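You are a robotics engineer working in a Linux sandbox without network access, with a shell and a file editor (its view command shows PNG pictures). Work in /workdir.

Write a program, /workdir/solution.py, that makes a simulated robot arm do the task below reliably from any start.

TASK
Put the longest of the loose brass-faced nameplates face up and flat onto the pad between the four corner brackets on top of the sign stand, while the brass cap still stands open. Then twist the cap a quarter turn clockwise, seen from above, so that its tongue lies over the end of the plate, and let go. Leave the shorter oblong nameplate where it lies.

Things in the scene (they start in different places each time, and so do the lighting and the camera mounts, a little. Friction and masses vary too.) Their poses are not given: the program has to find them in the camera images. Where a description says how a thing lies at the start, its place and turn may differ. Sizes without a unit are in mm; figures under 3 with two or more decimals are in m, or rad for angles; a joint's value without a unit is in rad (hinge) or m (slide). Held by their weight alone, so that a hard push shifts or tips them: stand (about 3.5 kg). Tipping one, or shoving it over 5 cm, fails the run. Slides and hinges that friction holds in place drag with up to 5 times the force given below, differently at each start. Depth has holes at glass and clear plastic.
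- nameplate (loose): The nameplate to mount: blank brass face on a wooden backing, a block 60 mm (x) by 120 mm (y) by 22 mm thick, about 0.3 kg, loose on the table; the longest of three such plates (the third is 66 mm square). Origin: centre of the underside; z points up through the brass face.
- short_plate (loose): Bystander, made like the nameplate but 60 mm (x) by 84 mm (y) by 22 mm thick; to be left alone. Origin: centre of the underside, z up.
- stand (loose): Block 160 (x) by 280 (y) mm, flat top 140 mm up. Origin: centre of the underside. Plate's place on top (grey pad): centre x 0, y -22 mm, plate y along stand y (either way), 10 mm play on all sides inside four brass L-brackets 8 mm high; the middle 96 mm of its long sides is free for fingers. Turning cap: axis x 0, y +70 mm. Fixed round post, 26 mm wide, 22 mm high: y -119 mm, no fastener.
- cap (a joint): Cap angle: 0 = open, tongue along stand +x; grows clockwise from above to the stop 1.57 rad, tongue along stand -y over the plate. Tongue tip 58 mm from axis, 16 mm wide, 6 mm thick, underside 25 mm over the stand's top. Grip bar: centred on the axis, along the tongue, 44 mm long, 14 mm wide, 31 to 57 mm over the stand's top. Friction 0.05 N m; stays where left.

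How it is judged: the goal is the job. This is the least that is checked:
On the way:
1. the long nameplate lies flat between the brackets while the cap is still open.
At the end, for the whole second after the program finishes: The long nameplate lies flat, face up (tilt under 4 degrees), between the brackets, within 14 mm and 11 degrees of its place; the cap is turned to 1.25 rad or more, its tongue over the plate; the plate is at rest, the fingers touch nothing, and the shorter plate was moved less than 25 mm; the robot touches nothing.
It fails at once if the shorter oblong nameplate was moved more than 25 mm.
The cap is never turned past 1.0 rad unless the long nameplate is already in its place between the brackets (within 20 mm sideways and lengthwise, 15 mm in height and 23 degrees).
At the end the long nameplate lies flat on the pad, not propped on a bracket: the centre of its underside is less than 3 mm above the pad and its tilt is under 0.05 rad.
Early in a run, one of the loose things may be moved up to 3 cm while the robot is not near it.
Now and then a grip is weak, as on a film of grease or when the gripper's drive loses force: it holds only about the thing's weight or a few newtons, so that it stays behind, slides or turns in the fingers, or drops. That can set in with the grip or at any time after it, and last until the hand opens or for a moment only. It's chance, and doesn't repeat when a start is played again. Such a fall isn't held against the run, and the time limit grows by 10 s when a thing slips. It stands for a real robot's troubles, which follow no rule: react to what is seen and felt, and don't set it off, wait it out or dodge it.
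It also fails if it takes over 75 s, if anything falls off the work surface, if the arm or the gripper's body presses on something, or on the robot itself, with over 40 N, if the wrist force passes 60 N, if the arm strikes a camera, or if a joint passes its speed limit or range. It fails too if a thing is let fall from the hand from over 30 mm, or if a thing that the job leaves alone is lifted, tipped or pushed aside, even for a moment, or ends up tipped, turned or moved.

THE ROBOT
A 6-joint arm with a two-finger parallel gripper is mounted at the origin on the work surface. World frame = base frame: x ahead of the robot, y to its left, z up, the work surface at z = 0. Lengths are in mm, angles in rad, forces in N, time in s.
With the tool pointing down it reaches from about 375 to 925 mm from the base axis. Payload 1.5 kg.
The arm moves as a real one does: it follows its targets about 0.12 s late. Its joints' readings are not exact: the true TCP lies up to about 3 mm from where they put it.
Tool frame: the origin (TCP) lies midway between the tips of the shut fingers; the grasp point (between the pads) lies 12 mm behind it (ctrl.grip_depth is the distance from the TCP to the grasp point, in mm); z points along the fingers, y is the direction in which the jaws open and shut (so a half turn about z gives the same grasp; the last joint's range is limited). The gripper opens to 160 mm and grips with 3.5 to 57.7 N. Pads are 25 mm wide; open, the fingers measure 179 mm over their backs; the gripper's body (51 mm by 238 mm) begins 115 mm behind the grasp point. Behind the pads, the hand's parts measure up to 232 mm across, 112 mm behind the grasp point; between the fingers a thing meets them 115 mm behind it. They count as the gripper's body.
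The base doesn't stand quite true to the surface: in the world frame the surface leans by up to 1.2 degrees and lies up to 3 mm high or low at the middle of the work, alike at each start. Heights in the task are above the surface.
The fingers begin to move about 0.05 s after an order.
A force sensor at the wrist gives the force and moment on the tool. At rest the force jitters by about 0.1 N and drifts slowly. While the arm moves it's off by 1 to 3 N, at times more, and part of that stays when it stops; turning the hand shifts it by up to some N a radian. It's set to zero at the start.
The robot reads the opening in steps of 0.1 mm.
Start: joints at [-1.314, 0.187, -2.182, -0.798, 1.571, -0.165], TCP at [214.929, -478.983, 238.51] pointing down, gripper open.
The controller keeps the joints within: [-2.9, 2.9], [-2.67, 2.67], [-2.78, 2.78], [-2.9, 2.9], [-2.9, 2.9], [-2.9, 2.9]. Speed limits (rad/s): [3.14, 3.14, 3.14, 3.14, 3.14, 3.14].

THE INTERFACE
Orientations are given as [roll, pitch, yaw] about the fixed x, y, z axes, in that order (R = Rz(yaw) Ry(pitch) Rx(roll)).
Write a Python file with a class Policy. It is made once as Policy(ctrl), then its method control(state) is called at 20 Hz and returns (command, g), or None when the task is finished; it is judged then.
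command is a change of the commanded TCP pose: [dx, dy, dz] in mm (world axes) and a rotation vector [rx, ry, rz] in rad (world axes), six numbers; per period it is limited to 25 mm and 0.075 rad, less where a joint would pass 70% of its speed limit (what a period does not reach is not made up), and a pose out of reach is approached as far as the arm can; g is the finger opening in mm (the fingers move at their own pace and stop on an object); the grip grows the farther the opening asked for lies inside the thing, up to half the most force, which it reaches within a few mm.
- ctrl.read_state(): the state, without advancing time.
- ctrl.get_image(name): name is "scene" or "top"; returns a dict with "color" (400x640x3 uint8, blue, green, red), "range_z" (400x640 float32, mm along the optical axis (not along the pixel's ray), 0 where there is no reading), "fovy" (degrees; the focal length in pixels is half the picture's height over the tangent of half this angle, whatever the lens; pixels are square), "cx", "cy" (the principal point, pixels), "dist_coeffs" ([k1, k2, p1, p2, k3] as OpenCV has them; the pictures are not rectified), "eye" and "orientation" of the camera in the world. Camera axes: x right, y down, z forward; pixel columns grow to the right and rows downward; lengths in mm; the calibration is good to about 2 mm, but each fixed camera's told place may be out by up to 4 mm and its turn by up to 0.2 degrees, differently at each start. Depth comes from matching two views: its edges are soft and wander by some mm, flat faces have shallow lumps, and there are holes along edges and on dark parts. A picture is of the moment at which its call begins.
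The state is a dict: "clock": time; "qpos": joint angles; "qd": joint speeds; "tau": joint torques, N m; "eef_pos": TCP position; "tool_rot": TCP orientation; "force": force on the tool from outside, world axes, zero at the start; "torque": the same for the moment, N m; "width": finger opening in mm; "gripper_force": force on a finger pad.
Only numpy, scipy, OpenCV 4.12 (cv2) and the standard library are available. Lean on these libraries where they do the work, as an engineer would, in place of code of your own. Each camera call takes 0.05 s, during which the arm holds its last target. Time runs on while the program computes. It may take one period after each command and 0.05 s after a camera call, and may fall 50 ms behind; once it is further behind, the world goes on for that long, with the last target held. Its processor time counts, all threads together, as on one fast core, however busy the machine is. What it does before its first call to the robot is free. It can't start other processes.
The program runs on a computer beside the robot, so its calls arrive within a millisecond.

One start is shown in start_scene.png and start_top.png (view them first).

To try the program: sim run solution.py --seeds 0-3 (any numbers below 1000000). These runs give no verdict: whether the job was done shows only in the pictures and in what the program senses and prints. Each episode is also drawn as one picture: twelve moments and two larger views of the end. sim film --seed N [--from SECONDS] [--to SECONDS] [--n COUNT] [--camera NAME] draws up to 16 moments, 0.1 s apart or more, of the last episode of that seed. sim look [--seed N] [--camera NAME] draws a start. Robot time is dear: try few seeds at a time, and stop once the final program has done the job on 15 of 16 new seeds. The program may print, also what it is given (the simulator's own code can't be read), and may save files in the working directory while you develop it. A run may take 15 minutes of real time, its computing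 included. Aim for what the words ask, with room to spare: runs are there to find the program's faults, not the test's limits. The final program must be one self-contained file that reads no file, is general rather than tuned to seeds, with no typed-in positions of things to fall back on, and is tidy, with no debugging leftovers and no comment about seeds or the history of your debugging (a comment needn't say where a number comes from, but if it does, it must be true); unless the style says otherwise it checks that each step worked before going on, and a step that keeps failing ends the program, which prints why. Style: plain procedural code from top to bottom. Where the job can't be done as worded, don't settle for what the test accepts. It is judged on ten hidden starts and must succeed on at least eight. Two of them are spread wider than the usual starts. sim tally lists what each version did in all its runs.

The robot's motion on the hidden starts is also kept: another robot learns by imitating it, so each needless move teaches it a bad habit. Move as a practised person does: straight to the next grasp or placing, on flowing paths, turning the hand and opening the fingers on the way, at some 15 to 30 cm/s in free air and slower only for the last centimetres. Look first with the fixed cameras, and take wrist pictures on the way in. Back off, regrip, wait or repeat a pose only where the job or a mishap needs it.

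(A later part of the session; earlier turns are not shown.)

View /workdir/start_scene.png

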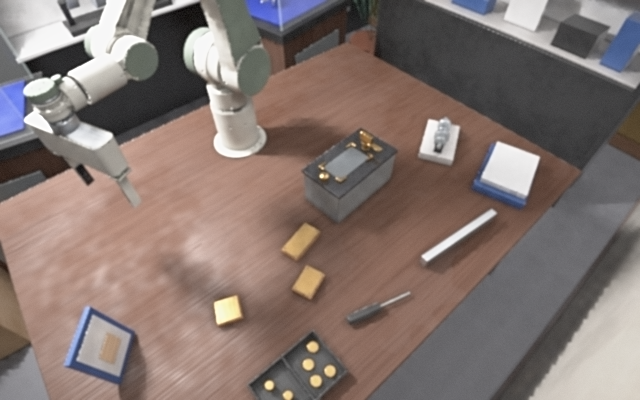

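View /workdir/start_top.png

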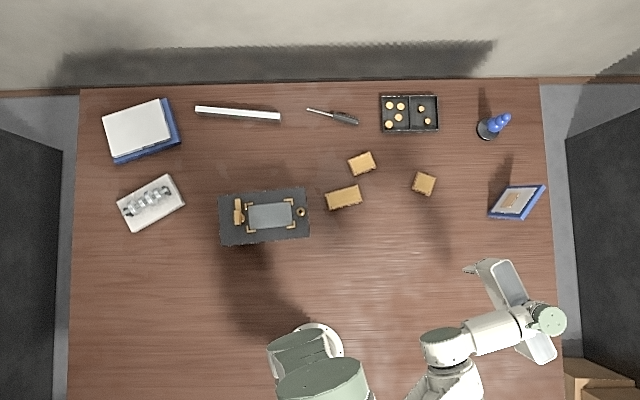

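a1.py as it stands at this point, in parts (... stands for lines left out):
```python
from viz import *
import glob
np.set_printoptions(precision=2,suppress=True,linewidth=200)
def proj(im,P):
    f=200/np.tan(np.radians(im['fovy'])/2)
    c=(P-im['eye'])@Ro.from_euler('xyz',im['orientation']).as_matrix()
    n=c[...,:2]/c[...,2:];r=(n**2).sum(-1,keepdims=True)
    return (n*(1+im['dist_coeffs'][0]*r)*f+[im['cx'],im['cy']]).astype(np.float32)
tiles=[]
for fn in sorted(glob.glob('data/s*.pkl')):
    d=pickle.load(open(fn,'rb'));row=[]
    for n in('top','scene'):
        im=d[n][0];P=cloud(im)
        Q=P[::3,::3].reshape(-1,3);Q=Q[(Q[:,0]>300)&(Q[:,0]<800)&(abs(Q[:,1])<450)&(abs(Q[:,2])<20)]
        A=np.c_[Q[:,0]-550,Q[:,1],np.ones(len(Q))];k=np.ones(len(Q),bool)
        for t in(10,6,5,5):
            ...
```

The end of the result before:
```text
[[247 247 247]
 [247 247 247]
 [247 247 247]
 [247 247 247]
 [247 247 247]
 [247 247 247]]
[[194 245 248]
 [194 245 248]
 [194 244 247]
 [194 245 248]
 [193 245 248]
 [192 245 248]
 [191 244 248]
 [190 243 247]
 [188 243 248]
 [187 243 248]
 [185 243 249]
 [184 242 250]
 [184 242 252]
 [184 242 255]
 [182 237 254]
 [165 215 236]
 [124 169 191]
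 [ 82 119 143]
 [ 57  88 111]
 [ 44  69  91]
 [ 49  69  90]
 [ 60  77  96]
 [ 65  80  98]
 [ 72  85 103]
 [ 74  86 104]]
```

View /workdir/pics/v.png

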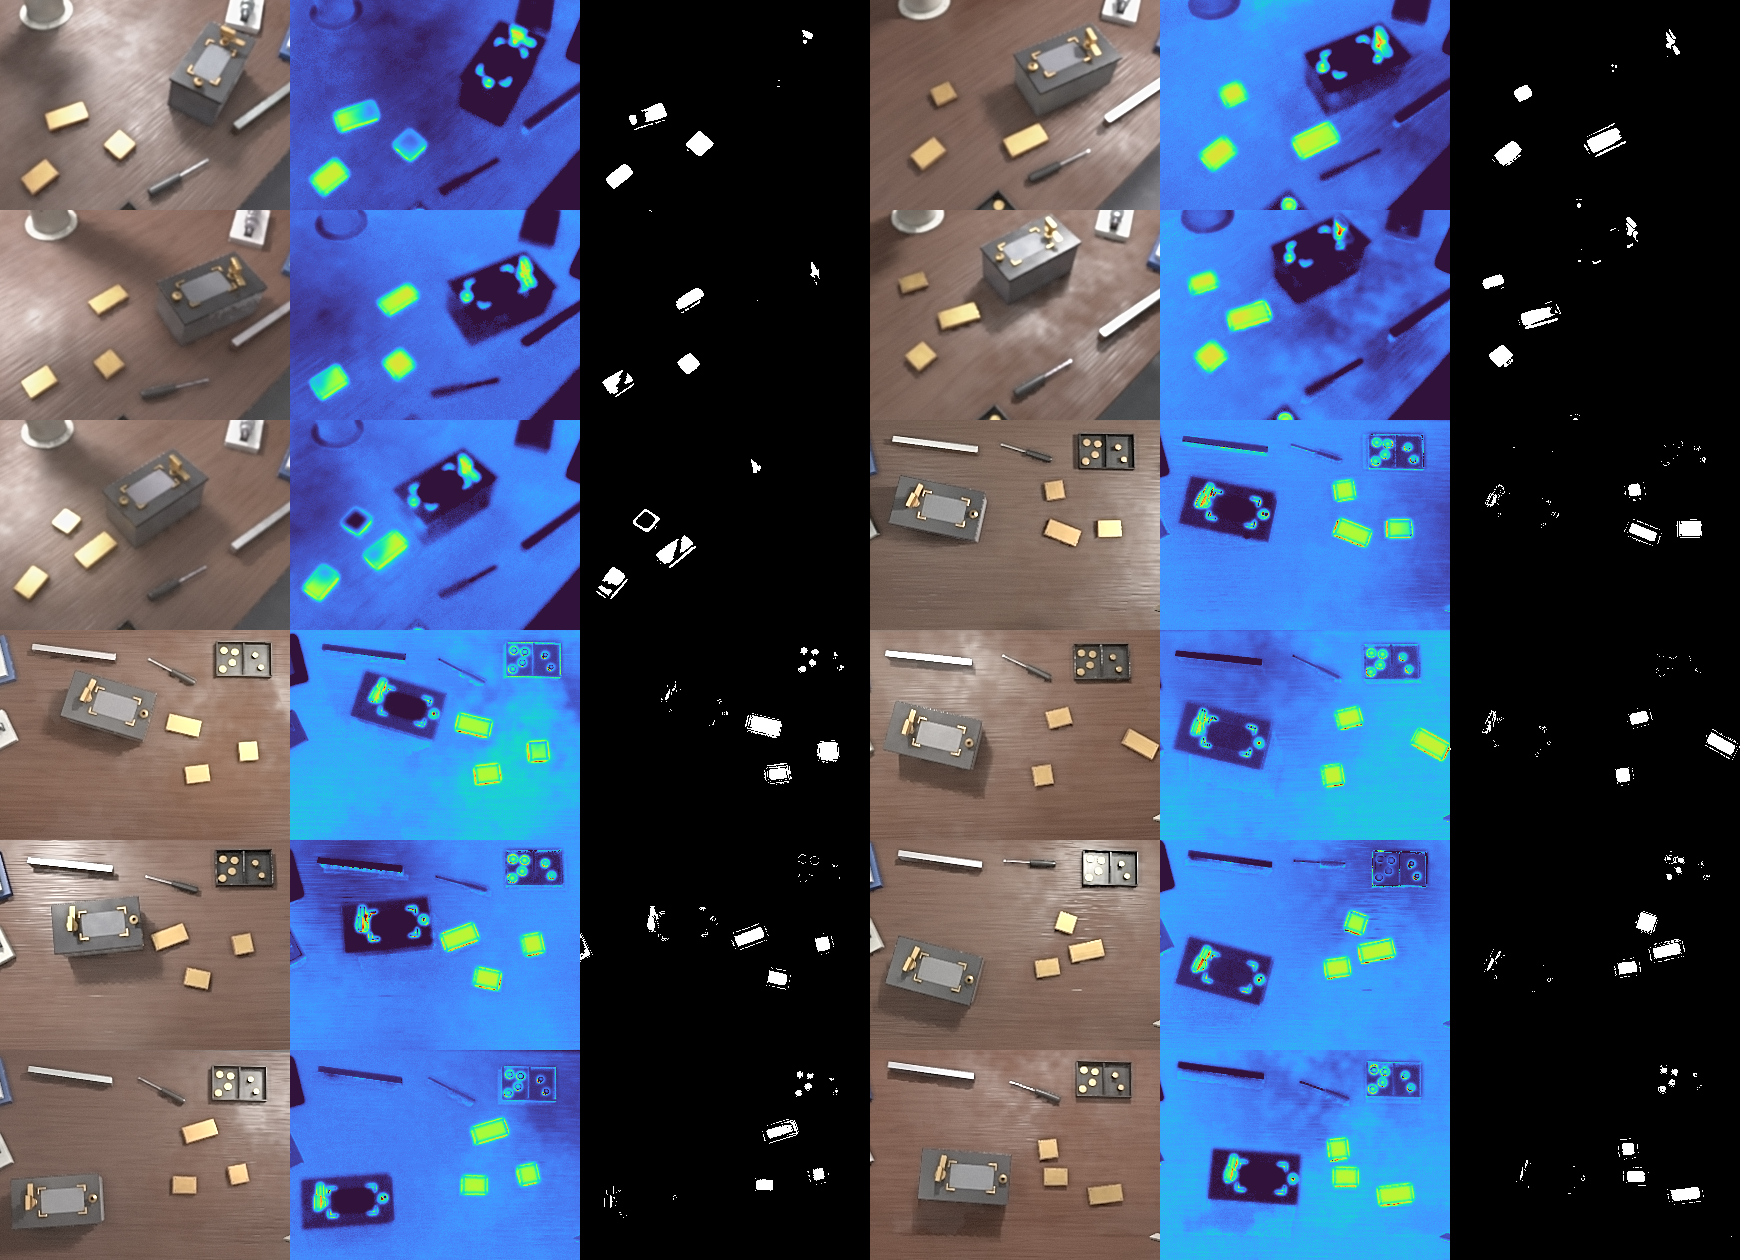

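```bash
cd /workdir; cat > solution.py <<'E'
"""Mount the long nameplate on the sign stand and twist the cap over it.

Everything is worked out in the table frame (z = 0 on the surface, mm and rad).
A hand pose is [x, y, z, yaw, pitch]: the jaws open across the yaw direction and
pitch leans the hand about the jaw axis. Steps that take time are generators
that yield one command per period; job() at the end holds the whole sequence.
"""
from types import SimpleNamespace as Record

import cv2
import numpy as np
from scipy.spatial.transform import Rotation

cv2.setNumThreads(1)

PLATE_L, PLATE_W, PLATE_H = 120.0, 60.0, 22.0
STAND_L, STAND_W, STAND_H = 280.0, 160.0, 140.0
PAD_Y, CAP_Y, POST_Y, PLAY = -22.0, 70.0, -119.0, 10.0
BAR_W, BAR_TOP, TONGUE_TOP, CAP_STOP = 14.0, 57.0, 31.0, 1.57

DT, LAG = 0.05, 0.12                # control period and the arm's delay
SPEED, ACCEL = 280.0, 800.0         # in free air
MM_PER_RAD = 210.0                  # weighs turning against travel along a path
GRIP_DEPTH = 15.0                   # how far the fingertips reach below the plate's face
GRIP_PLATE, GRIP_BAR = 48.0, 4.0    # openings asked for to get a full grip
TRIES = 4
UP = np.array([0.0, 0.0, 1.0])


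class Failure(Exception):
    """A step could not be done; the message says why."""


# ---------------------------------------------------------------- geometry

def turned(yaw, pitch=0.0):
    return Rotation.from_euler("ZY", [yaw, pitch]).as_matrix()


def levelled(normal):
    """The smallest rotation that takes z to the normal."""
    return Rotation.align_vectors([normal], [UP])[0].as_matrix()


def nearest(angle, to, period=np.pi):
    return angle + period * np.round((to - angle) / period)


def grid(xs, ys, z=0.0):
    x, y = np.meshgrid(xs, ys)
    return np.dstack([x, y, np.full(x.shape, z)])


def box_distance(points, centre, half):
    return np.linalg.norm(np.maximum(np.abs(points - centre) - half, 0), axis=-1)


def fit_plane(points, tolerance):
    """Centre and upward normal of the plane that most of the points lie on."""
    trios = points[np.random.default_rng(0).integers(len(points), size=(60, 3))]
    normals = np.cross(trios[:, 1] - trios[:, 0], trios[:, 2] - trios[:, 0])
    sizes = np.linalg.norm(normals, axis=1)
    normals /= sizes[:, None] + 1e-9
    near = np.abs(points @ normals.T - (normals * trios[:, 0]).sum(1)) < tolerance
    keep = near[:, np.argmax(near.sum(0) * (sizes > 1))]
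    for _ in range(3):
        centre = points[keep].mean(0)
        normal = np.linalg.svd(points[keep] - centre, full_matrices=False)[2][2]
        keep = np.abs((points - centre) @ normal) < tolerance
    return centre, normal * np.sign(normal[2])


# ---------------------------------------------------------------- cameras

def make_camera(image):
    h, w = image["range_z"].shape
    f = h / 2 / np.tan(np.radians(image["fovy"]) / 2)
    K = np.array([[f, 0, image["cx"]], [0, f, image["cy"]], [0, 0, 1]])
    maps = cv2.initUndistortRectifyMap(K, np.asarray(image["dist_coeffs"]), None, K, (w, h), cv2.CV_32FC1)
    return Record(K=K, maps=maps, rays=grid(np.arange(w), np.arange(h), 1.0) @ np.linalg.inv(K).T,
                  eye=np.array(image["eye"], float),
                  R=Rotation.from_euler("xyz", image["orientation"]).as_matrix())


def make_view(cam, image):
    """A rectified picture with a mask of what may be brass (yellow, or glaring white)."""
    colour = cv2.remap(image["color"], *cam.maps, cv2.INTER_LINEAR)
    depth = cv2.medianBlur(cv2.remap(image["range_z"], *cam.maps, cv2.INTER_NEAREST), 3)
    b, g, r = (c.astype(np.float32) for c in cv2.split(colour))
    brass = (g - b > 0.13 * (g + 20)) | (g > 235)
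    return Record(cam=cam, depth=depth, layers=cv2.merge([depth, g, r - b, brass.astype(np.float32)]), brass=brass)


def cloud(view, stride=2):
    """World points of every stride-th pixel; holes are put far under the table."""
    depth = view.depth[::stride, ::stride, None]
    rays = view.cam.rays[::stride, ::stride] * np.where(depth > 0, depth, 1e4)
    return cv2.transform(rays, np.c_[view.cam.R, view.cam.eye])


def probe(view, points):
    """Sample a view at a 2-D array of points.

    gap is how far beyond each point the camera sees (negative: something hides it).
    """
    pixel = (points - view.cam.eye) @ (view.cam.R @ view.cam.K.T)
    uv = (pixel[..., :2] / pixel[..., 2:]).astype(np.float32)
    _, light, warmth, brass = cv2.split(cv2.remap(view.layers, uv, None, cv2.INTER_LINEAR))
    depth = cv2.remap(view.depth, uv, None, cv2.INTER_NEAREST)
    return Record(gap=depth - pixel[..., 2], light=light, warmth=warmth, brass=brass > 0.5)


def unhidden(seen, margin=12.0):
    return cv2.erode((seen.gap > -margin).astype(np.uint8), np.ones((5, 5))) > 0


def match(picture, step, shape, half, angles, reach):
    """Best turn and shift of a shape in a centred metric picture.

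    shape(x, y) gives the template's weights, out to half = (x, y) from its centre.
    """
    nx, ny, pad = int(half[0] / step), int(half[1] / step), int(reach / step)
    mesh = grid(np.arange(-nx, nx + 1) * step, np.arange(-ny, ny + 1) * step)
    template = shape(mesh[..., 0], mesh[..., 1]).astype(np.float32)
    middle = (np.array(picture.shape[::-1]) - 1) / 2
    found = []
    for angle in angles:
        A = turned(angle)[:2, :2]
        window = cv2.warpAffine(picture.astype(np.float32), np.c_[A, middle - A @ [nx + pad, ny + pad]],
                                (2 * (nx + pad) + 1, 2 * (ny + pad) + 1),
                                flags=cv2.INTER_LINEAR | cv2.WARP_INVERSE_MAP)
        scores = cv2.matchTemplate(window, template, cv2.TM_CCORR)
        peak = np.argwhere(scores >= scores.max() - 0.004 * abs(scores.max())).mean(0)[::-1]
        found.append([scores.max(), angle, *(A @ (peak - pad) * step)])
    found = np.array(found)
    top = found[:, 0].max()
    best = found[found[:, 0] >= top - 0.004 * abs(top)].mean(0)
    return best[1], np.array([best[2], best[3], 0.0])


def rectangle(length, width):
    return lambda x, y: np.clip(np.minimum(length / 2 - np.abs(x), width / 2 - np.abs(y)) / 2, -1, 1)


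def square_patch(half, step):
    ticks = np.arange(-int(half / step), int(half / step) + 1) * step
    return grid(ticks, ticks)


# ---------------------------------------------------------------- finding the stand and its cap

def brackets(x, y):
    """Template of the four L-brackets: +1 on the brass, slightly negative beside it."""
    x, y = np.abs(x), np.abs(y)
    cx, cy = PLATE_W / 2 + PLAY + 2.5, PLATE_L / 2 + PLAY + 2.5
    away = np.minimum(np.hypot(x - cx, y - np.clip(y, 50, cy)), np.hypot(x - np.clip(x, 27, cx), y - cy))
    on, beside = np.exp(-(away / 4) ** 2), np.exp(-(away / 8) ** 2)
    return on - beside * on.sum() / beside.sum()


def stand_at(centre, yaw):
    centre, R = np.array([centre[0], centre[1], STAND_H]), turned(yaw)
    return Record(top=centre, yaw=yaw, R=R, pad=centre + R[:, 1] * PAD_Y, cap=centre + R[:, 1] * CAP_Y)


def track_stand(views, stand):
    """Refit the stand near a guess: its top's outline first, then the brackets. None if too hidden."""
    patch = square_patch(204, 3.0) @ stand.R.T + stand.top
    seen = [probe(view, patch) for view in views]
    evidence = sum(unhidden(s) * np.clip((12 - s.gap) / 6, -1, 1) for s in seen)
    turn, shift = match(evidence, 3.0, rectangle(STAND_W, STAND_L), (92, 152), np.arange(-0.28, 0.29, 0.035), 42)
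    stand = stand_at(stand.top + stand.R @ shift, stand.yaw + turn)

    local = square_patch(100, 1.25)
    seen = [probe(view, local @ stand.R.T + stand.pad + 5 * UP) for view in views]
    masks = [unhidden(s) & (s.gap < 25) for s in seen]
    on_bracket = brackets(local[..., 0], local[..., 1]) > 0.2
    if np.any(masks, 0)[on_bracket].mean() < 0.4:
        return None
    evidence = sum(m * (s.warmth - np.median(s.warmth[m])) for s, m in zip(seen, masks) if m.any())
    turn, shift = match(evidence, 1.25, brackets, (56, 86), np.arange(-0.04, 0.041, 0.01), 6.5)
    yaw = stand.yaw + turn
    return stand_at(stand.pad + stand.R @ shift - turned(yaw)[:, 1] * PAD_Y, yaw)


def find_stand(view):
    """The stand is the flat top of the right height and size; the cap tells its ends apart."""
    points = cloud(view)
    level = (np.abs(points[..., 2] - STAND_H) < 9).astype(np.uint8)
    count, labels, stats, _ = cv2.connectedComponentsWithStats(cv2.morphologyEx(level, cv2.MORPH_OPEN, np.ones((2, 2))))
    boxes = [cv2.minAreaRect(points[labels == i][:, :2].astype(np.float32))
             for i in range(1, count) if stats[i, cv2.CC_STAT_AREA] > 200]
    errors = [np.abs(np.sort(box[1]) - [STAND_W, STAND_L]).sum() for box in boxes]
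    if not boxes or min(errors) > 70:
        return None
    centre, size, angle = boxes[np.argmin(errors)]
    stand = stand_at(centre, np.radians(angle) + (np.pi / 2 if size[0] > size[1] else 0))
    local = (points - stand.top) @ stand.R
    tall = local[box_distance(local, [0, 0, 45], [30, 100, 20]) == 0]
    if len(tall) == 0:
        return None
    return track_stand([view], stand_at(centre, nearest(stand.yaw + np.pi * (np.median(tall[:, 1]) < 0), 0, 2 * np.pi)))


def cap_angle(views, stand):
    """The angle at which the tongue's top is seen, or None if it is hidden."""
    angles = np.arange(-0.4, 2.0, 0.02)
    radii = np.arange(30, 56, 2.0)
    local = np.dstack([np.outer(np.cos(angles), radii), -np.outer(np.sin(angles), radii),
                       np.full((len(angles), len(radii)), TONGUE_TOP)])
    seen = [probe(view, local @ stand.R.T + stand.cap) for view in views]
    hits = np.array([((np.abs(s.gap) < 6) & s.brass).mean(1) for s in seen])
    score = np.convolve(hits.sum(0), np.ones(15) / 15, "same")
    if score.max() < 0.4:
        return None
    weight = hits.sum(0) * (np.abs(angles - angles[np.argmax(score)]) < 0.3)
    return float(np.average(angles, weights=weight))


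# ---------------------------------------------------------------- finding the plate

def brass_points(view):
    """Points on broad brass faces, and the mask they come from."""
    points = cloud(view)
    mask = view.brass[::2, ::2] & (points[..., 2] > 13) & (points[..., 2] < 260)
    return points, cv2.morphologyEx(mask.astype(np.uint8), cv2.MORPH_OPEN, np.ones((4, 4))) > 0


def fit_plate(views, face, guess, yaw, span):
    """Fit the long plate's outline on the plane of the face points, within span of the yaw."""
    if len(face) < 15:
        return None
    centre, normal = fit_plane(face, 3.5)
    if normal[2] < 0.6:
        return None
    centre = guess + UP * ((centre - guess) @ normal / normal[2])
    R = levelled(normal) @ turned(yaw)
    for step, reach, angles in ((3.0, 42, np.arange(-span, span + 0.01, 0.1)), (1.25, 5, np.arange(-0.08, 0.081, 0.02))):
        local = square_patch(76 + reach, step)
        seen = [probe(view, local @ R.T + centre) for view in views]
        inside = rectangle(PLATE_L, PLATE_W)(local[..., 0], local[..., 1]) > 0.99
        evidence = np.zeros(inside.shape)
        for s in seen:
            clear = unhidden(s)
            on = clear & (s.gap < 9) & s.brass
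            if (on & inside).sum() > 20:
                on &= s.light > 0.7 * np.median(s.light[on & inside])
            evidence += clear * (2.0 * on - 1)
        turn, shift = match(evidence, step, rectangle(PLATE_L, PLATE_W), (68, 38), angles, reach)
        centre, R = centre + R @ shift, R @ turned(turn)
    border = rectangle(PLATE_L + 10, PLATE_W + 10)(local[..., 0], local[..., 1])
    rim = (border < -0.99) & (rectangle(PLATE_L + 30, PLATE_W + 30)(local[..., 0], local[..., 1]) > 0)
    support, against = (evidence[inside] > 0).mean(), (evidence[inside] < 0).mean()
    if support < 0.25 or against > 0.15 or (evidence[rim] > 0).mean() > 0.3:
        return None
    return Record(face=centre, R=R, yaw=np.arctan2(R[1, 0], R[0, 0]), pitch=-np.arcsin(R[2, 0]), support=support)


def track_plate(views, face, yaw):
    """Refit the plate near where it is thought to be; parts of it may be hidden."""
    points = np.vstack([p[m] for p, m in map(brass_points, views)])
    near = box_distance((points - face) @ turned(yaw), 0, [PLATE_L / 2 + 5, PLATE_W / 2 + 5, 18]) == 0
    return fit_plate(views, points[near], face, yaw, 0.4)


def find_plate(views):
    """Try every large brass face; only the long plate fills the outline."""
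    plates = []
    for view in views:
        points, mask = brass_points(view)
        count, labels = cv2.connectedComponents(mask.astype(np.uint8))
        for face in (points[labels == i] for i in range(1, count)):
            centre = np.median(face, 0)
            _, size, angle = cv2.minAreaRect(face[:, :2].astype(np.float32))
            if 85 < max(size) < 260 and 30 < min(size) and 300 < np.hypot(*centre[:2]) < 950:
                plates.append(fit_plate(views, face, centre, np.radians(angle), 1.6))
        plates = [plate for plate in plates if plate and plate.support > 0.78]
        if plates:
            return max(plates, key=lambda plate: plate.support)
    return None


def seated(plate, stand):
    """Whether the plate lies inside the brackets with its face at the right height."""
    corners = grid([-PLATE_L / 2, PLATE_L / 2], [-PLATE_W / 2, PLATE_W / 2]) @ plate.R.T + plate.face
    local = (corners - stand.pad) @ stand.R
    return bool(np.all(np.abs(local[..., :2]) < [PLATE_W / 2 + PLAY + 3, PLATE_L / 2 + PLAY + 3])
                and local[..., 2].mean() < PLATE_H + 3.5)


def survey(ctrl):
    """First look: set up the table frame and bring both cameras into agreement on it."""
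    images = {name: ctrl.get_image(name) for name in ("top", "scene")}
    cams = {name: make_camera(image) for name, image in images.items()}
    views = [make_view(cams[name], images[name]) for name in cams]
    planes = []
    for view in views:
        points = cloud(view, 6).reshape(-1, 3)
        radius = np.hypot(points[:, 0], points[:, 1])
        centre, normal = fit_plane(points[(np.abs(points[:, 2]) < 25) & (radius < 800) & (points[:, 0] > 250)], 4.0)
        R = levelled(normal)
        origin = normal * (centre @ normal)
        view.cam.R, view.cam.eye = R.T @ view.cam.R, R.T @ (view.cam.eye - origin)
        planes.append(np.r_[normal, origin])
    normal, origin = np.split(np.mean(planes, 0), 2)

    stands = [find_stand(view) for view in views]
    if not any(stands):
        raise Failure("the stand is not to be seen")
    if all(stands) and np.linalg.norm(stands[0].pad - stands[1].pad) < 20:
        difference = stands[1].pad - stands[0].pad
        views[0].cam.eye += difference / 2
        views[1].cam.eye -= difference / 2
    stand = stands[0] or stands[1]
    return Record(ctrl=ctrl, cams=cams, views=views, R=levelled(normal), origin=origin,
                  stand=track_stand(views, stand) or stand)


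def look(world, *names):
    return [make_view(world.cams[name], world.ctrl.get_image(name)) for name in names or world.cams]


# ---------------------------------------------------------------- choosing the grasp

def stand_points(stand):
    """Points on the stand's walls, brackets, post and cap, for clearance checks."""
    xs, ys = np.linspace(-STAND_W / 2, STAND_W / 2, 17), np.linspace(-STAND_L / 2, STAND_L / 2, 29)
    parts = [grid(a, b, z) for z in (0, -30, -70, -125) for a, b in ((xs, ys[[0, -1]]), (xs[[0, -1]], ys))]
    parts += [grid([-43, 43], PAD_Y + np.array([-73, -60, -48, 48, 60, 73]), 8),
              grid([-25, 25], [PAD_Y - 73, PAD_Y + 73], 8),
              grid([-11, 0, 11], POST_Y + np.array([-11, 0, 11]), 20),
              grid(np.arange(-22, 59, 10), [CAP_Y - 12, CAP_Y + 8], TONGUE_TOP),
              grid([-22, 0, 22], [CAP_Y - 8, CAP_Y + 8], BAR_TOP)]
    return np.vstack([part.reshape(-1, 3) for part in parts]) @ stand.R.T + stand.top


def neighbours(views, plate):
    """Points of the low things that lie round the plate."""
    points = np.vstack([cloud(view).reshape(-1, 3) for view in views])
    points = points[(points[:, 2] > 13) & (points[:, 2] < 45)]
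    away = box_distance((points - plate.face) @ plate.R, [0, 0, -11], [PLATE_L / 2, PLATE_W / 2, 25])
    return points[(away > 9) & (away < 70)]


def plan_grasp(plate, obstacles, yaw_now):
    """The plainest grasp across the plate's width that leaves room for the fingers and the body."""
    yaw = nearest(plate.yaw, yaw_now)
    slope = plate.pitch * np.cos(yaw - plate.yaw) if abs(plate.pitch) > 0.05 else 0.0
    lying = turned(yaw, slope)
    best = None
    for lean in (0.0, 0.25, -0.25, 0.5, -0.5):
        for shift in (0.0, 10.0, -10.0, 20.0, -20.0):
            tcp = plate.face + lying @ [shift, 0, -GRIP_DEPTH + 8 * abs(lean)]
            local = (obstacles - tcp) @ turned(yaw, slope + lean)
            local[:, 1] = np.abs(local[:, 1])
            body = box_distance(local, [0, 0, 224], [27, 119, 100]).min()
            for opening in (88.0, 82.0, 76.0):
                finger = box_distance(local, [0, opening / 2 + 5, 62], [13, 5, 62]).min()
                cost = (2 * max(0, 14 - body) + 2 * max(0, 8 - finger) + 0.4 * (88 - opening)
                        + 0.2 * abs(shift) + 16 * abs(lean))
                if best is None or cost < best.cost:
                    best = Record(cost=cost, room=min(body, finger), opening=opening, lean=lean,
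                                  pose=np.r_[tcp, yaw, slope + lean], face=(plate.face - tcp) @ lying)
                if best.cost == 0:
                    return best
    return best


# ---------------------------------------------------------------- moving the arm

def hand_rotation(pose):
    return Rotation.from_euler("ZYX", [pose[3], pose[4], np.pi])


def sense(world):
    """The robot's state in the table frame."""
    state = world.ctrl.read_state()
    return Record(time=state["clock"], tcp=(state["eef_pos"] - world.origin) @ world.R,
                  rot=Rotation.from_matrix(world.R.T) * Rotation.from_euler("xyz", state["tool_rot"]),
                  force=state["force"] @ world.R, torque=state["torque"] @ world.R,
                  width=state["width"], grip=state["gripper_force"])


def make_arm(world):
    now = sense(world)
    yaw, pitch, _ = now.rot.as_euler("ZYX")
    pose = np.r_[now.tcp, yaw, pitch]
    return Record(world=world, now=now, pose=pose, home=pose.copy(), velocity=np.zeros(5), opening=now.width,
                  sent=now.tcp.copy(), sent_rot=now.rot, trim=np.zeros(3), trim_rot=np.zeros(3),
                  history=[np.r_[now.time, pose]])


def step(arm, pose=None, free=True):
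    """One period towards the pose. In free air a slow trim takes out the arm's standing error."""
    pose = arm.pose if pose is None else pose
    arm.velocity, arm.pose = (pose - arm.pose) / DT, pose
    now = sense(arm.world)
    arm.history = arm.history[-10:] + [np.r_[now.time + DT, pose]]
    if free:
        times, *tracks = np.transpose(arm.history)
        due = np.array([np.interp(now.time - LAG + DT / 2, times, track) for track in tracks])
        gain = 0.15 / (1 + (np.linalg.norm(arm.velocity * WEIGHTS) / 80) ** 2)
        arm.trim = np.clip(arm.trim + gain * (due[:3] - now.tcp), -15, 15)
        arm.trim_rot = np.clip(arm.trim_rot + gain * (hand_rotation(due) * now.rot.inv()).as_rotvec(), -0.05, 0.05)
    move = pose[:3] + arm.trim - arm.sent
    turn = (Rotation.from_rotvec(arm.trim_rot) * hand_rotation(pose) * arm.sent_rot.inv()).as_rotvec()
    move *= min(1, 24 / (np.linalg.norm(move) + 1e-9))
    turn *= min(1, 0.074 / (np.linalg.norm(turn) + 1e-9))
    arm.sent, arm.sent_rot = arm.sent + move, Rotation.from_rotvec(turn) * arm.sent_rot
    yield np.r_[arm.world.R @ move, arm.world.R @ turn], arm.opening
    arm.now = sense(arm.world)


WEIGHTS = np.array([1, 1, 1, MM_PER_RAD, MM_PER_RAD])


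def route(arm, corners, blends, creep=0.0, slow=40.0, end_speed=0.0):
    """Poses, one per period, from the arm's present motion past rounded corners to the last one.

    The final creep mm are travelled at the slow speed.
    """
    corners, blends = [arm.pose, *corners], list(blends)
    speed = np.linalg.norm(arm.velocity * WEIGHTS)
    if speed > 50:
        corners.insert(1, arm.pose + arm.velocity * speed / ACCEL / 2)
        blends.insert(0, 100.0)
    corners = np.array(corners) * WEIGHTS
    legs = np.diff(corners, axis=0)
    lengths = np.linalg.norm(legs, axis=1) + 1e-9
    shares = np.full(len(legs), 0.5)
    shares[[0, -1]] = 1.0, np.clip(1 - creep / lengths[-1], 0, 1)
    t = np.linspace(0, 1, 30)[:, None]
    path = [corners[:1]]
    for i, blend in enumerate(blends):
        before, after = (legs[k] * min(blend / lengths[k], shares[k]) for k in (i, i + 1))
        path.append(corners[i + 1] - before * (1 - t) ** 2 + after * t ** 2)
    path = np.vstack(path + [corners[-1:]])
    along = np.r_[0, np.cumsum(np.linalg.norm(np.diff(path, axis=0), axis=1))]
    s, ds = np.linspace(0, along[-1] + 1e-6, int(along[-1] / 2) + 4, retstep=True)
    path = np.array([np.interp(s, along, track) for track in path.T]).T

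    bend = np.linalg.norm(np.gradient(np.gradient(path, ds, axis=0), ds, axis=0), axis=1)
    limit = np.clip(np.sqrt(1.5 * ACCEL / (bend + 1e-9)), 40, SPEED)
    limit[s >= s[-1] - creep] = slow
    limit[0], limit[-1] = speed, end_speed
    for i in range(1, len(s)):
        limit[i] = min(limit[i], np.sqrt(limit[i - 1] ** 2 + 2 * ACCEL * ds))
    for i in range(len(s) - 2, -1, -1):
        limit[i] = min(limit[i], np.sqrt(limit[i + 1] ** 2 + 2 * ACCEL * ds))
    times = np.r_[0, np.cumsum(2 * ds / (limit[1:] + limit[:-1]))]
    ticks = np.linspace(0, times[-1], max(1, round(times[-1] / DT)) + 1)[1:]
    return np.array([np.interp(ticks, times, track) for track in path.T]).T / WEIGHTS


def follow(arm, poses, until=lambda: False):
    """Go through the poses; stop early and return True once until() holds."""
    for pose in poses:
        yield from step(arm, pose)
        if until():
            return True
    return False


def at_height(pose, z):
    return np.r_[pose[:2], z, pose[3:]]


def distance(a, b):
    return np.linalg.norm(a[:3] - b[:3])


def close_on(arm, opening, while_closing=None):
    """Shut the fingers, giving way sideways so that they centre on the thing; returns the width."""
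    rest = arm.now.force
    arm.opening = opening
    if while_closing:
        yield from step(arm)
        while_closing()
    for tick in range(40):
        width = arm.now.width
        yield from step(arm, arm.pose + give_way(arm, rest), free=arm.now.grip < 1)
        if tick >= 2 and abs(arm.now.width - width) < 0.25:
            break
    return arm.now.width


def give_way(arm, rest):
    """A small level move along any sideways force beyond the sensor's own error."""
    push = (arm.now.force - rest)[:2]
    size = np.linalg.norm(push) + 1e-9
    return np.r_[push / size * min(0.04 * max(size - 3, 0), 0.8), 0, 0, 0]


def release(arm, opening):
    """Open the fingers until they are off the thing."""
    clear = min(arm.now.width + 7, opening - 2)
    arm.opening = opening
    for _ in range(30):
        yield from step(arm, free=False)
        if arm.now.width > clear:
            return
    raise Failure("the fingers do not open")


# ---------------------------------------------------------------- the steps of the job

def travel_height(stand, start, goal):
    """A TCP height at which the open hand passes from start to goal clear of the stand."""
    line = (np.linspace(start[:3], goal[:3], 20) - stand.top) @ stand.R
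    if box_distance(line[:, :2], 0, [STAND_W / 2, STAND_L / 2]).min() < 60:
        return STAND_H + BAR_TOP + 20
    return 0.0


def pick(arm, plate):
    """Reach for the plate, look again on the way down and grip it. Returns the grasp, or None."""
    world = arm.world
    low = neighbours(world.views, plate)
    grasp = plan_grasp(plate, np.vstack([low, stand_points(world.stand)]), arm.pose[3])
    goal, arm.opening = grasp.pose, grasp.opening
    if distance(at_height(arm.pose, 0), at_height(goal, 0)) > 45:
        z = max(goal[2] + 130, travel_height(world.stand, arm.pose, goal))
        rise = [at_height(arm.pose, z)] if arm.pose[2] < z - 10 else []
        poses = route(arm, rise + [at_height(goal, z), goal], [40.0] * len(rise) + [90.0], creep=40, slow=110)
        yield from follow(arm, poses, lambda: distance(arm.pose, goal) < 85)
        views = look(world, "scene")
        plate = track_plate(views, plate.face, plate.yaw)
        if plate is None:
            return None
        world.stand = track_stand(views, world.stand) or world.stand
        low = np.vstack([neighbours(views, plate), neighbours(world.views, plate) if distance(plate.face, goal + 0) < 0 else low[:0]])
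        grasp = plan_grasp(plate, np.vstack([low, stand_points(world.stand)]), arm.pose[3])
        goal, arm.opening = grasp.pose, grasp.opening
    if grasp.room < 1:
        raise Failure("there is no room for the hand beside the plate")
    rest = arm.now.force
    above = at_height(goal, goal[2] + np.clip(arm.pose[2] - goal[2] - 35, 35, 60))
    if (yield from follow(arm, route(arm, [above, goal], [12.0], creep=10, slow=70),
                          lambda: arm.now.force[2] - rest[2] > 9)):
        yield from step(arm, at_height(arm.pose, arm.now.tcp[2] + 2), free=False)
        if arm.now.tcp[2] > goal[2] + 7:
            return None
    width = yield from close_on(arm, GRIP_PLATE)
    if abs(width - PLATE_W) > 4:
        return None
    grasp.face = grasp.face + UP * (goal[2] - arm.now.tcp[2])
    return grasp


def place(arm, grasp):
    """Carry the plate over, check how it sits in the hand and set it down. False if it was lost."""
    world = arm.world
    yaw = nearest(world.stand.yaw + np.pi / 2, arm.pose[3])

    def seat(face, twist=0.0):
        hand_yaw = nearest(world.stand.yaw + np.pi / 2, yaw) - twist
        return np.r_[world.stand.pad + PLATE_H * UP - turned(hand_yaw) @ face, hand_yaw, grasp.lean]

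    def lost():
        return arm.now.width < PLATE_W - 5

    goal = seat(grasp.face)
    start = (arm.pose[:3] - world.stand.top) @ world.stand.R
    z = goal[2] + (45 if start[1] < 0 else BAR_TOP + 15)
    outline = grid(np.linspace(-60, 60, 5), [-45, 45]).reshape(-1, 3) @ turned(arm.pose[3]).T + arm.pose[:3]
    gap = box_distance(((outline - world.stand.top) @ world.stand.R)[:, :2], 0, [STAND_W / 2, STAND_L / 2]).min()
    poses = route(arm, [at_height(arm.pose, z), at_height(goal, z), goal],
                  [np.clip(1.5 * (gap - 12), 25, 150), 30.0])
    yield from follow(arm, poses, lambda: lost() or distance(arm.pose, at_height(goal, z)) < 45)
    if lost():
        return False

    now = sense(world)
    views = look(world, "scene")
    hand_yaw = nearest(now.rot.as_euler("ZYX")[0], yaw)
    held = track_plate(views, now.tcp + turned(hand_yaw) @ grasp.face, hand_yaw)
    face = grasp.face
    if held:
        face = (held.face - now.tcp) @ turned(hand_yaw)
    goal = seat(face)
    poses = route(arm, [at_height(goal, z - 5), at_height(goal, goal[2] - 8)], [25.0], creep=20, slow=30, end_speed=30)
    yield from follow(arm, poses[poses[:, 2] > goal[2] + 14], lost)
    rest = arm.now.force[2]
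    for pose in poses[poses[:, 2] <= goal[2] + 14]:
        if lost():
            return False
        yield from step(arm, pose, free=False)
        if arm.now.force[2] - rest > 6:
            break
    yield from step(arm, at_height(arm.pose, arm.now.tcp[2]), free=False)
    yield from release(arm, 78.0)
    return True


def twist(arm):
    world, stand = arm.world, arm.world.stand
    yaw = nearest(stand.yaw - world.cap, arm.pose[3] + 0.6)
    goal = np.r_[stand.cap + UP * (TONGUE_TOP + 6), yaw, 0]
    z = STAND_H + BAR_TOP + 18
    poses = route(arm, [at_height(arm.pose, z), at_height(goal, z), goal], [35.0, 22.0], creep=8, slow=70)
    yield from follow(arm, poses, lambda: arm.now.tcp[2] > STAND_H + PLATE_H + 8)
    arm.opening = 42.0
    yield from follow(arm, poses[np.flatnonzero((poses == arm.pose).all(1))[0] + 1:])
    views = look(world, "scene")
    plate = track_plate(views, stand.pad + PLATE_H * UP, stand.yaw + np.pi / 2)
    rest = arm.now.force
    width = yield from close_on(arm, GRIP_BAR)
    start = arm.pose
    end = start - [0, 0, 0, CAP_STOP - 0.02 - world.cap, 0]
    drift = np.zeros(5)
    for pose in route(arm, [end], [], creep=12, slow=80):
        drift = drift + give_way(arm, rest)
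        yield from step(arm, pose + drift, free=False)
    for _ in range(2):
        yield from step(arm, free=False)
    yield from release(arm, 42.0)
    yield from follow(arm, route(arm, [at_height(arm.pose, z + 25)], []))
    views = look(world)
    cap_angle(views, stand)
    track_plate(views, stand.pad + PLATE_H * UP, stand.yaw + np.pi / 2)


def job(ctrl):
    world = survey(ctrl)
    world.cap = cap_angle(world.views, world.stand)
    plate = find_plate(world.views)
    arm = make_arm(world)
    grasp = yield from pick(arm, plate)
    if not grasp:
        raise Failure("pick")
    if not (yield from place(arm, grasp)):
        raise Failure("lost")
    yield from twist(arm)


class Policy:
    def __init__(self, ctrl):
        self.steps = job(ctrl)

    def control(self, state):
        try:
            return next(self.steps, None)
        except Failure as why:
            print("Stopped:", why)
            return None
E
cat > off.py <<'E'
import pickle,glob,time,numpy as np,solution as S
np.set_printoptions(precision=2,suppress=True,linewidth=200)
class C:
    def __init__(s,d):s.d=d
    def get_image(s,n):return s.d[n][0]
for fn in sorted(glob.glob('data/s*.pkl')):
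    d=pickle.load(open(fn,'rb'));t=time.process_time()
    w=S.survey(C(d));t1=time.process_time();p=S.find_plate(w.views);t2=time.process_time()
    print(fn,'t %.2f %.2f'%(t1-t,t2-t1),'stand',w.stand.top[:2],'%.3f'%w.stand.yaw,'cap',np.array([S.cap_angle(v,w.stand) for v in([w.views[0]],[w.views[1]],w.views)],float),'plate',p.face,np.array([p.yaw,p.pitch,p.support]))
    for v in w.views:
        t=time.process_time();s=S.track_stand([v],w.stand);t1=time.process_time();q=S.track_plate([v],p.face+[20,-20,0],p.yaw+.2);t2=time.process_time()
        print('    ',s.pad-w.stand.pad,'%.3f'%(s.yaw-w.stand.yaw),q.face-p.face,np.array([q.yaw-p.yaw,q.pitch,q.support]),'t %.3f %.3f'%(t1-t,t2-t1))
    t=time.process_time();g=S.plan_grasp(p,np.vstack([S.neighbours(w.views,p),S.stand_points(w.stand)]),-1.15);print('    ',g.cost,g.room,g.opening,time.process_time()-t)
E
OPENBLAS_NUM_THREADS=1 python3 off.py
```

```text
Traceback (most recent call last):
  File "/workdir/off.py", line 8, in <module>
    w=S.survey(C(d));t1=time.process_time();p=S.find_plate(w.views);t2=time.process_time()
  File "/workdir/solution.py", line 309, in survey
    raise Failure("the stand is not to be seen")
solution.Failure: the stand is not to be seen
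```

```bash
cd /workdir; cat > d.py <<'E'
import pickle,numpy as np,solution as S,cv2
d=pickle.load(open('data/s0.pkl','rb'))
im=d['top'][0];c=S.make_camera(im);v=S.make_view(c,im)
P=S.cloud(v);print(P.shape,P[100,160],P[70,120])
pts=S.cloud(v,6).reshape(-1,3);print(S.fit_plane(pts[abs(pts[:,2])<25],4))
st=S.stand_at([644,185],.27)
print(S.track_stand([v],st)); print(S.find_stand(v))
s=S.probe(v,S.square_patch(100,20)+st.top);print(s.gap.round())
E
python3 d.py
```

```text
(200, 320, 3) [534.60341292 -39.0313779    1.54699505] [722.87524271 219.07771492 125.39276874]
(array([379.75711496,  41.08769215,   2.29091786]), array([ 0.00578913, -0.00963332,  0.99993684]))
namespace(top=array([647.11270426, 187.12045944, 140.        ]), yaw=np.float64(0.26), R=array([[ 0.96638998, -0.25708055,  0.        ],
       [ 0.25708055,  0.96638998,  0.        ],
       [ 0.        ,  0.        ,  1.        ]]), pad=array([652.7684764 , 165.85987992, 140.        ]), cap=array([629.11706563, 254.76775791, 140.        ]))
None
[[ 1.400e+02  1.360e+02  4.400e+01 -1.000e+00 -3.000e+00 -4.000e+00
  -1.000e+00 -4.000e+00 -3.000e+00  2.000e+00  2.000e+00]
 [ 1.390e+02  1.190e+02  7.000e+00  2.000e+00 -6.000e+00 -3.000e+00
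  -3.000e+00 -1.000e+00 -6.000e+00 -1.000e+00  2.000e+00]
 [ 1.390e+02  1.090e+02 -1.000e+00 -2.000e+00 -2.000e+00 -4.000e+00
  -3.000e+00 -3.000e+00 -4.000e+00 -1.000e+00  2.000e+01]
 [ 1.370e+02  7.400e+01 -1.000e+00 -2.000e+00 -4.000e+00 -3.000e+00
  -2.000e+00 -1.000e+00 -2.000e+00  1.000e+00  1.390e+02]
 [ 1.340e+02  4.400e+01 -2.000e+00 -4.000e+00 -1.000e+00 -1.000e+00
  -1.000e+00 -0.000e+00  2.000e+00 -0.000e+00  1.390e+02]
 [ 1.030e+02  3.000e+00  1.000e+00  0.000e+00 -3.000e+00 -2.000e+00
  -2.000e+00 -2.000e+00 -2.000e+00 -2.000e+00  1.420e+02]
 [ 7.200e+01 -3.000e+00 -2.000e+00 -2.000e+00 -0.000e+00 -2.000e+00
  -0.000e+00 -1.000e+00 -0.000e+00 -1.168e+03  1.410e+02]
 [ 3.000e+01 -3.000e+00 -3.000e+00 -5.000e+00 -2.000e+00 -2.000e+00
  -4.000e+00 -3.000e+00 -1.000e+00  1.430e+02  1.410e+02]
 [ 2.900e+01 -3.000e+00 -1.000e+00 -2.000e+00 -1.600e+01 -5.000e+00
  -7.000e+00 -7.000e+00 -2.000e+00  1.440e+02  1.410e+02]
 [ 4.000e+00 -2.000e+00 -3.000e+00 -4.000e+00 -5.900e+01 -5.900e+01
  -3.100e+01 -2.500e+01 -2.000e+00  1.420e+02  1.420e+02]
 [-2.000e+00 -3.000e+00 -3.000e+00 -3.000e+00 -3.000e+00 -2.000e+00
  -3.000e+00 -5.000e+00  1.270e+02  1.400e+02  1.410e+02]]
```

```bash
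cd /workdir; cat >> d.py <<'E'
o=S.track_stand
S.track_stand=lambda v,s:(print('guess',s.top,s.yaw),o(v,s))[1]
S.find_stand(v)
level=(abs(P[...,2]-140)<9).astype(np.uint8)
n,l,st,_=cv2.connectedComponentsWithStats(cv2.morphologyEx(level, cv2.MORPH_OPEN, np.ones((2, 2))))
for i in range(1,n):
  if st[i,4]>100: print(st[i],cv2.minAreaRect(P[l==i][:,:2].astype(np.float32)))
E
python3 d.py | tail -4
```

```text
  -3.100e+01 -2.500e+01 -2.000e+00  1.420e+02  1.420e+02]
 [-2.000e+00 -3.000e+00 -3.000e+00 -3.000e+00 -3.000e+00 -2.000e+00
  -3.000e+00 -5.000e+00  1.270e+02  1.400e+02  1.410e+02]]
[103  66  46  34 947] ((1169.373779296875, 1426.7333984375), (1934.9683837890625, 2349.043212890625), 18.011449813842773)
```

```bash
cd /workdir; sed -i 's/np.ones((2, 2))/np.ones((3, 3))/; s/np.ones((4, 4))/np.ones((3, 3))/' solution.py; OPENBLAS_NUM_THREADS=1 python3 off.py
```

```text
data/s0.pkl t 0.10 0.05 stand [647.05 185.14] 0.267 cap [0.11 0.09 0.1 ] plate [ 442.99 -221.2    20.93] [ 1.22 -0.01  0.91]
     [ 0.42 -1.05  0.  ] 0.000 [-0.12 -0.38  0.56] [ 0.01 -0.01  0.97] t 0.023 0.013
     [-0.07  0.24  0.  ] 0.000 [ 0.76 -0.66  1.61] [-0.03 -0.01  0.9 ] t 0.024 0.014
     0.0 264.58211758418844 88.0 0.0038712909999999434
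data/s1.pkl t 0.11 0.12 stand [521.03 248.35] -0.289 cap [0.31 0.16 0.23] plate [ 653.   -131.52   21.86] [1.85 0.   0.83]
     [ 0.34 -0.62  0.  ] 0.000 [-2.49 -2.09  0.28] [0.   0.   0.97] t 0.025 0.013
     [-0.13 -0.01  0.  ] 0.015 [ 2.45  2.42 -0.04] [-0.01  0.    0.95] t 0.023 0.014
     0.0 72.68142899001992 88.0 0.00416171200000004
data/s10.pkl t 0.11 0.05 stand [591.82  54.66] -0.272 cap [0.23 0.25 0.24] plate [ 543.02 -428.58   22.42] [1.5  0.   0.84]
     [0.1  0.36 0.  ] 0.000 [-1.4   0.09  0.42] [-0.01  0.01  0.93] t 0.026 0.014
     [0.7 1.1 0. ] 0.000 [ 2.19 -0.16 -0.87] [0.  0.  0.9] t 0.025 0.016
     0.0 305.0525002098938 88.0 0.004474961999999971
data/s11.pkl t 0.11 0.03 stand [590.44 217.61] -0.202 cap [0.39 0.16 0.26] plate [ 526.52 -198.9    22.07] [ 1.19 -0.01  0.86]
     [ 0.66 -0.52  0.  ] 0.000 [-1.34 -1.98  0.38] [ 0.01 -0.02  0.94] t 0.027 0.015
     [ 0.02 -0.51  0.  ] 0.000 [ 0.69  1.31 -0.64] [0.02 0.01 0.93] t 0.025 0.016
     0.0 71.36804313114487 88.0 0.004875692000000154
data/s12.pkl t 0.11 0.03 stand [448.15 192.74] -0.134 cap [0.22 0.25 0.23] plate [437.96 -99.54  21.64] [1.7  0.01 0.88]
     [0.56 0.19 0.  ] 0.000 [-0.79  0.6   0.34] [-0.01  0.01  0.95] t 0.025 0.013
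     [ 0.59 -0.02  0.  ] -0.008 [ 1.63 -1.06  0.03] [-0.04 -0.05  0.9 ] t 0.027 0.015
     0.0 105.44915454498931 88.0 0.005776212000000003
data/s13.pkl t 0.11 0.03 stand [658.76 149.8 ] -0.209 cap [0.09 0.04 0.06] plate [ 557.37 -139.52   21.65] [-1.44 -0.01  0.9 ]
     [ 0.49 -0.1   0.  ] 0.000 [-2.81  1.1   0.22] [-0.01 -0.01  0.98] t 0.026 0.015
     [-0.44  0.43  0.  ] 0.010 [ 2.32 -1.22 -0.34] [-0.    0.01  0.99] t 0.025 0.014
     0.0 98.48252907948776 88.0 0.0036425810000000336
data/s14.pkl t 0.10 0.03 stand [472.27 227.95] 0.218 cap [0.29 0.26 0.28] plate [ 589.69 -134.55   21.86] [ 1.48 -0.    0.92]
     [-0.38 -0.08  0.  ] 0.003 [-1.58  0.11  0.  ] [0.01 0.01 0.97] t 0.025 0.014
     [0.43 0.35 0.  ] 0.000 [ 0.74 -0.43 -0.03] [-0.01 -0.01  0.98] t 0.024 0.013
     0.0 177.1759307144919 88.0 0.004285252000000073
data/s15.pkl t 0.10 0.02 stand [438.12 196.68] -0.100 cap [0.14 0.   0.07] plate [ 423.63 -142.27   22.33] [1.92 0.03 0.85]
     [0.01 0.12 0.  ] 0.000 [-2.61 -1.45 -0.18] [-0.01  0.04  0.96] t 0.024 0.014
     [ 0.44 -0.01  0.  ] 0.008 [ 2.64  1.12 -1.03] [-0.03  0.01  0.95] t 0.025 0.014
     0.0 128.05513347470662 88.0 0.004280791999999867
data/s16.pkl t 0.10 0.12 stand [634.09  99.63] -0.077 cap [0.25 0.17 0.2 ] plate [ 522.46 -359.22   21.52] [ 1.9  -0.02  0.9 ]
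     [ 0.09 -0.51  0.  ] 0.000 [-0.55 -0.65 -0.02] [0.01 0.   0.95] t 0.024 0.015
     [ 0.18 -0.53  0.  ] 0.010 [0.45 1.51 0.37] [-0.02 -0.03  0.94] t 0.024 0.014
     0.0 254.4975560405988 88.0 0.003679372000000125
data/s17.pkl t 0.11 0.03 stand [620.15 111.07] -0.267 cap [0.29 0.18 0.23] plate [ 575.21 -143.53   21.06] [ 1.34 -0.    0.93]
     [-0.11  0.55  0.  ] 0.000 [-0.59 -0.44  0.41] [0.01 0.   0.94] t 0.027 0.014
     [-0.18 -0.17  0.  ] -0.010 [0.96 0.25 0.71] [ 0.01 -0.    0.96] t 0.025 0.015
     0.0 88.15828518729268 88.0 0.004073470999999884
data/s18.pkl t 0.11 0.02 stand [564.34 189.63] -0.265 cap [0.2  0.16 0.18] plate [426.01 -97.07  21.4 ] [ 1.75 -0.03  0.88]
     [-0.03 -0.12  0.  ] 0.000 [-2.28  1.53  0.31] [ 0.01 -0.04  0.95] t 0.025 0.014
     [-0.31 -0.18  0.  ] 0.000 [2.01 0.08 0.25] [-0.01 -0.04  0.94] t 0.025 0.014
     0.0 97.10031673817477 88.0 0.003997082000000152
data/s19.pkl t 0.11 0.05 stand [502.85 254.44] -0.244 cap [0.23 0.19 0.21] plate [ 544.61 -322.64   21.17] [1.68 0.02 0.93]
     [-0.09  0.17  0.  ] 0.000 [-0.36  0.11  0.24] [0.   0.01 0.95] t 0.025 0.015
     [-0.11  0.51  0.  ] -0.005 [ 1.2  -0.34  1.05] [0.01 0.01 0.96] t 0.026 0.015
     0.0 73.7065368205113 88.0 0.003979401000000049
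```

```bash
cd /workdir; python3 - <<'E'
s=open('solution.py').read()
a=s.index('def cap_angle');b=s.index('# ---------------------------------------------------------------- finding the plate')
s=s[:a]+'''def cap_angle(views, stand):
    """The angle at which the tongue stands out most in height and colour, or None if it is hidden."""
    angles = np.arange(-0.4, 2.0, 0.02)
    strip = grid(np.arange(32, 55, 3.0), [-14, -11, -5, -2, 2, 5, 11, 14], TONGUE_TOP - 1.5).reshape(-1, 3)
    on = np.abs(strip[:, 1]) < 8
    points = np.array([strip @ turned(stand.yaw - angle).T for angle in angles]) + stand.cap
    raised, score = np.zeros((2, len(angles)))
    for seen in (probe(view, points) for view in views):
        level = (np.abs(seen.gap) < 6) & seen.brass
        shine = (seen.light + 2 * seen.warmth) / 150 + 0.5 * level
        raised = np.maximum(raised, level[:, on].mean(1))
        score += (shine[:, on].mean(1) - shine[:, ~on].mean(1)) * ((seen.gap > -12).mean(1) > 0.7)
    best = np.argmax(score * (raised > 0.3))
    return float(angles[best]) if raised[best] > 0.3 and score[best] > 0.1 else None


'''+s[b:]
open('solution.py','w').write(s)
E
OPENBLAS_NUM_THREADS=1 python3 off.py | grep cap
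cat > tail.py <<'E'

# ======== dev harness
import pickle, time as _t
np.set_printoptions(precision=2, suppress=True, linewidth=200)
LOG = dict(steps=[], images=[], ev=[])
G = Record(arm=None, ctrl=None)
def P(*a):
    s = '%5.2f ' % G.ctrl.read_state()['clock'] + ' '.join(('%.3f' % x if isinstance(x, float) else str(x)) for x in a)
    LOG['ev'].append(s); print(s)
def _wrap(name, fmt):
    f = globals()[name]
    def g(*a, **k):
        r = f(*a, **k)
        P(name, *(fmt(r, *a) if r is not None else ['None']))
        return r
    globals()[name] = g
def _wrapgen(name):
    if name not in globals(): return
    f = globals()[name]
    def g(*a, **k):
        P('>', name)
        r = yield from f(*a, **k)
        P('<', name, r if not isinstance(r, Record) else 'ok', G.arm.now.tcp, 'F', G.arm.now.force, 'w', float(G.arm.now.width))
        return r
    globals()[name] = g
def _pl(r, *a):
    w = G.arm.world if G.arm else None
    rel = [] if w is None or r.face[2] < 100 else ['rel', (r.face - w.stand.pad) @ w.stand.R, float(nearest(r.yaw - w.stand.yaw - np.pi/2, 0))]
    return [r.face, np.array([r.yaw, r.pitch, r.support]), *rel]
_wrap('track_plate', _pl); _wrap('find_plate', _pl)
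_wrap('track_stand', lambda r, *a: [r.top[:2], float(r.yaw)])
_wrap('cap_angle', lambda r, *a: [r])
_wrap('plan_grasp', lambda r, *a: [r.pose, r.face, 'open', r.opening, 'room', float(r.room)])
for n in ('pick', 'place', 'twist', 'close_on', 'release', 'recover', 'reach_cap', 'turn_cap', 'search'): _wrapgen(n)
_ma = make_arm
def make_arm(w):
    G.arm = _ma(w); return G.arm
class _C:
    def __init__(s, c): s.c = c; s.read_state = c.read_state; s.grip_depth = c.grip_depth
    def get_image(s, n):
        t = s.c.read_state()['clock']; im = s.c.get_image(n); LOG['images'].append((t, n, im)); return im
_P = Policy
class Policy(_P):
    def __init__(s, c):
        G.ctrl = c; super().__init__(_C(c))
    def control(s, st):
        r = super().control(st)
        a = G.arm
        if a is not None:
            n = sense(a.world)
            LOG['steps'].append(np.r_[n.time, a.pose, n.tcp, n.rot.as_euler('ZYX'), n.force, n.torque, n.width, n.grip, a.opening, a.trim, a.trim_rot, st['qpos'], st['qd']])
        if r is None:
            P('END')
            import os; os.makedirs('logs', exist_ok=True)
            nm = 'logs/%d_%d.pkl' % tuple(abs(LOG['images'][0][2]['eye'][:2] * 100)); print(nm)
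            pickle.dump(LOG, open(nm, 'wb'))
        return r
E
cat > go.sh <<'E'
cat solution.py tail.py $2 > dev.py; sim run dev.py --seeds $1
E
bash go.sh 0
```

```text
data/s0.pkl t 0.12 0.05 stand [647.05 185.14] 0.267 cap [0.1  0.04 0.08] plate [ 442.99 -221.2    20.93] [ 1.22 -0.01  0.91]
data/s1.pkl t 0.11 0.11 stand [521.03 248.35] -0.289 cap [0.22 0.16 0.22] plate [ 653.   -131.52   21.86] [1.85 0.   0.83]
data/s10.pkl t 0.11 0.05 stand [591.82  54.66] -0.272 cap [0.2  0.18 0.2 ] plate [ 543.02 -428.58   22.42] [1.5  0.   0.84]
data/s11.pkl t 0.10 0.03 stand [590.44 217.61] -0.202 cap [0.32 0.18 0.28] plate [ 526.52 -198.9    22.07] [ 1.19 -0.01  0.86]
data/s12.pkl t 0.10 0.02 stand [448.15 192.74] -0.134 cap [0.16 0.2  0.16] plate [437.96 -99.54  21.64] [1.7  0.01 0.88]
data/s13.pkl t 0.10 0.03 stand [658.76 149.8 ] -0.209 cap [0.06 0.04 0.06] plate [ 557.37 -139.52   21.65] [-1.44 -0.01  0.9 ]
data/s14.pkl t 0.10 0.03 stand [472.27 227.95] 0.218 cap [0.26 0.24 0.24] plate [ 589.69 -134.55   21.86] [ 1.48 -0.    0.92]
data/s15.pkl t 0.10 0.02 stand [438.12 196.68] -0.100 cap [0.1  0.04 0.1 ] plate [ 423.63 -142.27   22.33] [1.92 0.03 0.85]
data/s16.pkl t 0.11 0.12 stand [634.09  99.63] -0.077 cap [0.2  0.16 0.18] plate [ 522.46 -359.22   21.52] [ 1.9  -0.02  0.9 ]
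data/s17.pkl t 0.10 0.02 stand [620.15 111.07] -0.267 cap [0.22 0.14 0.18] plate [ 575.21 -143.53   21.06] [ 1.34 -0.    0.93]
data/s18.pkl t 0.10 0.02 stand [564.34 189.63] -0.265 cap [0.18 0.1  0.14] plate [426.01 -97.07  21.4 ] [ 1.75 -0.03  0.88]
data/s19.pkl t 0.10 0.05 stand [502.85 254.44] -0.244 cap [0.22 0.2  0.2 ] plate [ 544.61 -322.64   21.17] [1.68 0.02 0.93]
seed 0: ran (12.92 s, 0.22 s of it while the program computed)
  peaks (forces smoothed over 0.04 s; joint_speed as a share of its limit): {'wrist_N': 18.87, 'joint_speed': 0.42}
  printed:
     0.10 track_stand [526.05 251.31] -0.297
     0.17 track_stand [515.3  246.46] -0.268
     0.17 track_stand [520.92 248.2 ] -0.289
     0.17 cap_angle 0.200
     0.32 find_plate [ 652.85 -130.96   21.31] [-1.3   0.01  0.85]
     0.32 > pick
     0.32 plan_grasp [ 652.85 -130.96    6.31   -1.3     0.  ] [ 0.  0. 15.] open 88.000 room 73.376
     2.62 track_plate [ 655.57 -129.54   21.7 ] [-1.3  -0.01  0.77]
     2.62 track_stand [520.15 248.08] -0.264
     2.62 plan_grasp [ 655.57 -129.54    6.7    -1.3     0.  ] [ 0.  0. 15.] open 88.000 room 38.795
     3.47 > close_on
     3.77 < close_on 59.777 [ 657.32 -130.47    7.43] F [-0.16  0.01 -2.02] w 59.777
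     3.77 < pick ok [ 657.32 -130.47    7.43] F [-0.16  0.01 -2.02] w 59.777
     3.77 > place
     5.72 track_plate [546.26 162.04 208.35] [-1.74  0.05  0.53] rel [ 47.68 -54.24  68.35] 0.097
     6.87 > release
     7.02 < release None [507.96 228.9  149.08] F [-0.62 -0.35 -1.57] w 71.642
     7.02 < place True [507.96 228.9  149.08] F [-0.62 -0.35 -1.57] w 71.642
     7.02 > twist
     8.97 track_plate [518.79 231.55 160.56] [1.32 0.03 0.96] rel [ 3.    5.68 20.56] 0.010
     8.97 > close_on
     9.27 < close_on 13.899 [538.44 315.24 175.85] F [-1.79 -2.72  0.93] w 13.899
    10.82 > release
    10.97 < release None [535.93 315.7  176.97] F [0.33 0.1  0.09] w 26.442
    11.62 cap_angle 1.560
    11.62 track_plate [516.49 231.91 161.91] [1.29 0.01 0.84] rel [ 0.68  5.43 21.91] -0.020
    11.62 < twist None [538.68 313.94 237.76] F [ 0.71 -0.32  1.26] w 42.036
    11.62 END
    logs/39089_4871.pkl
seed 0 drawn, picture: /workdir/pics/film_13_0.png
1 run
```

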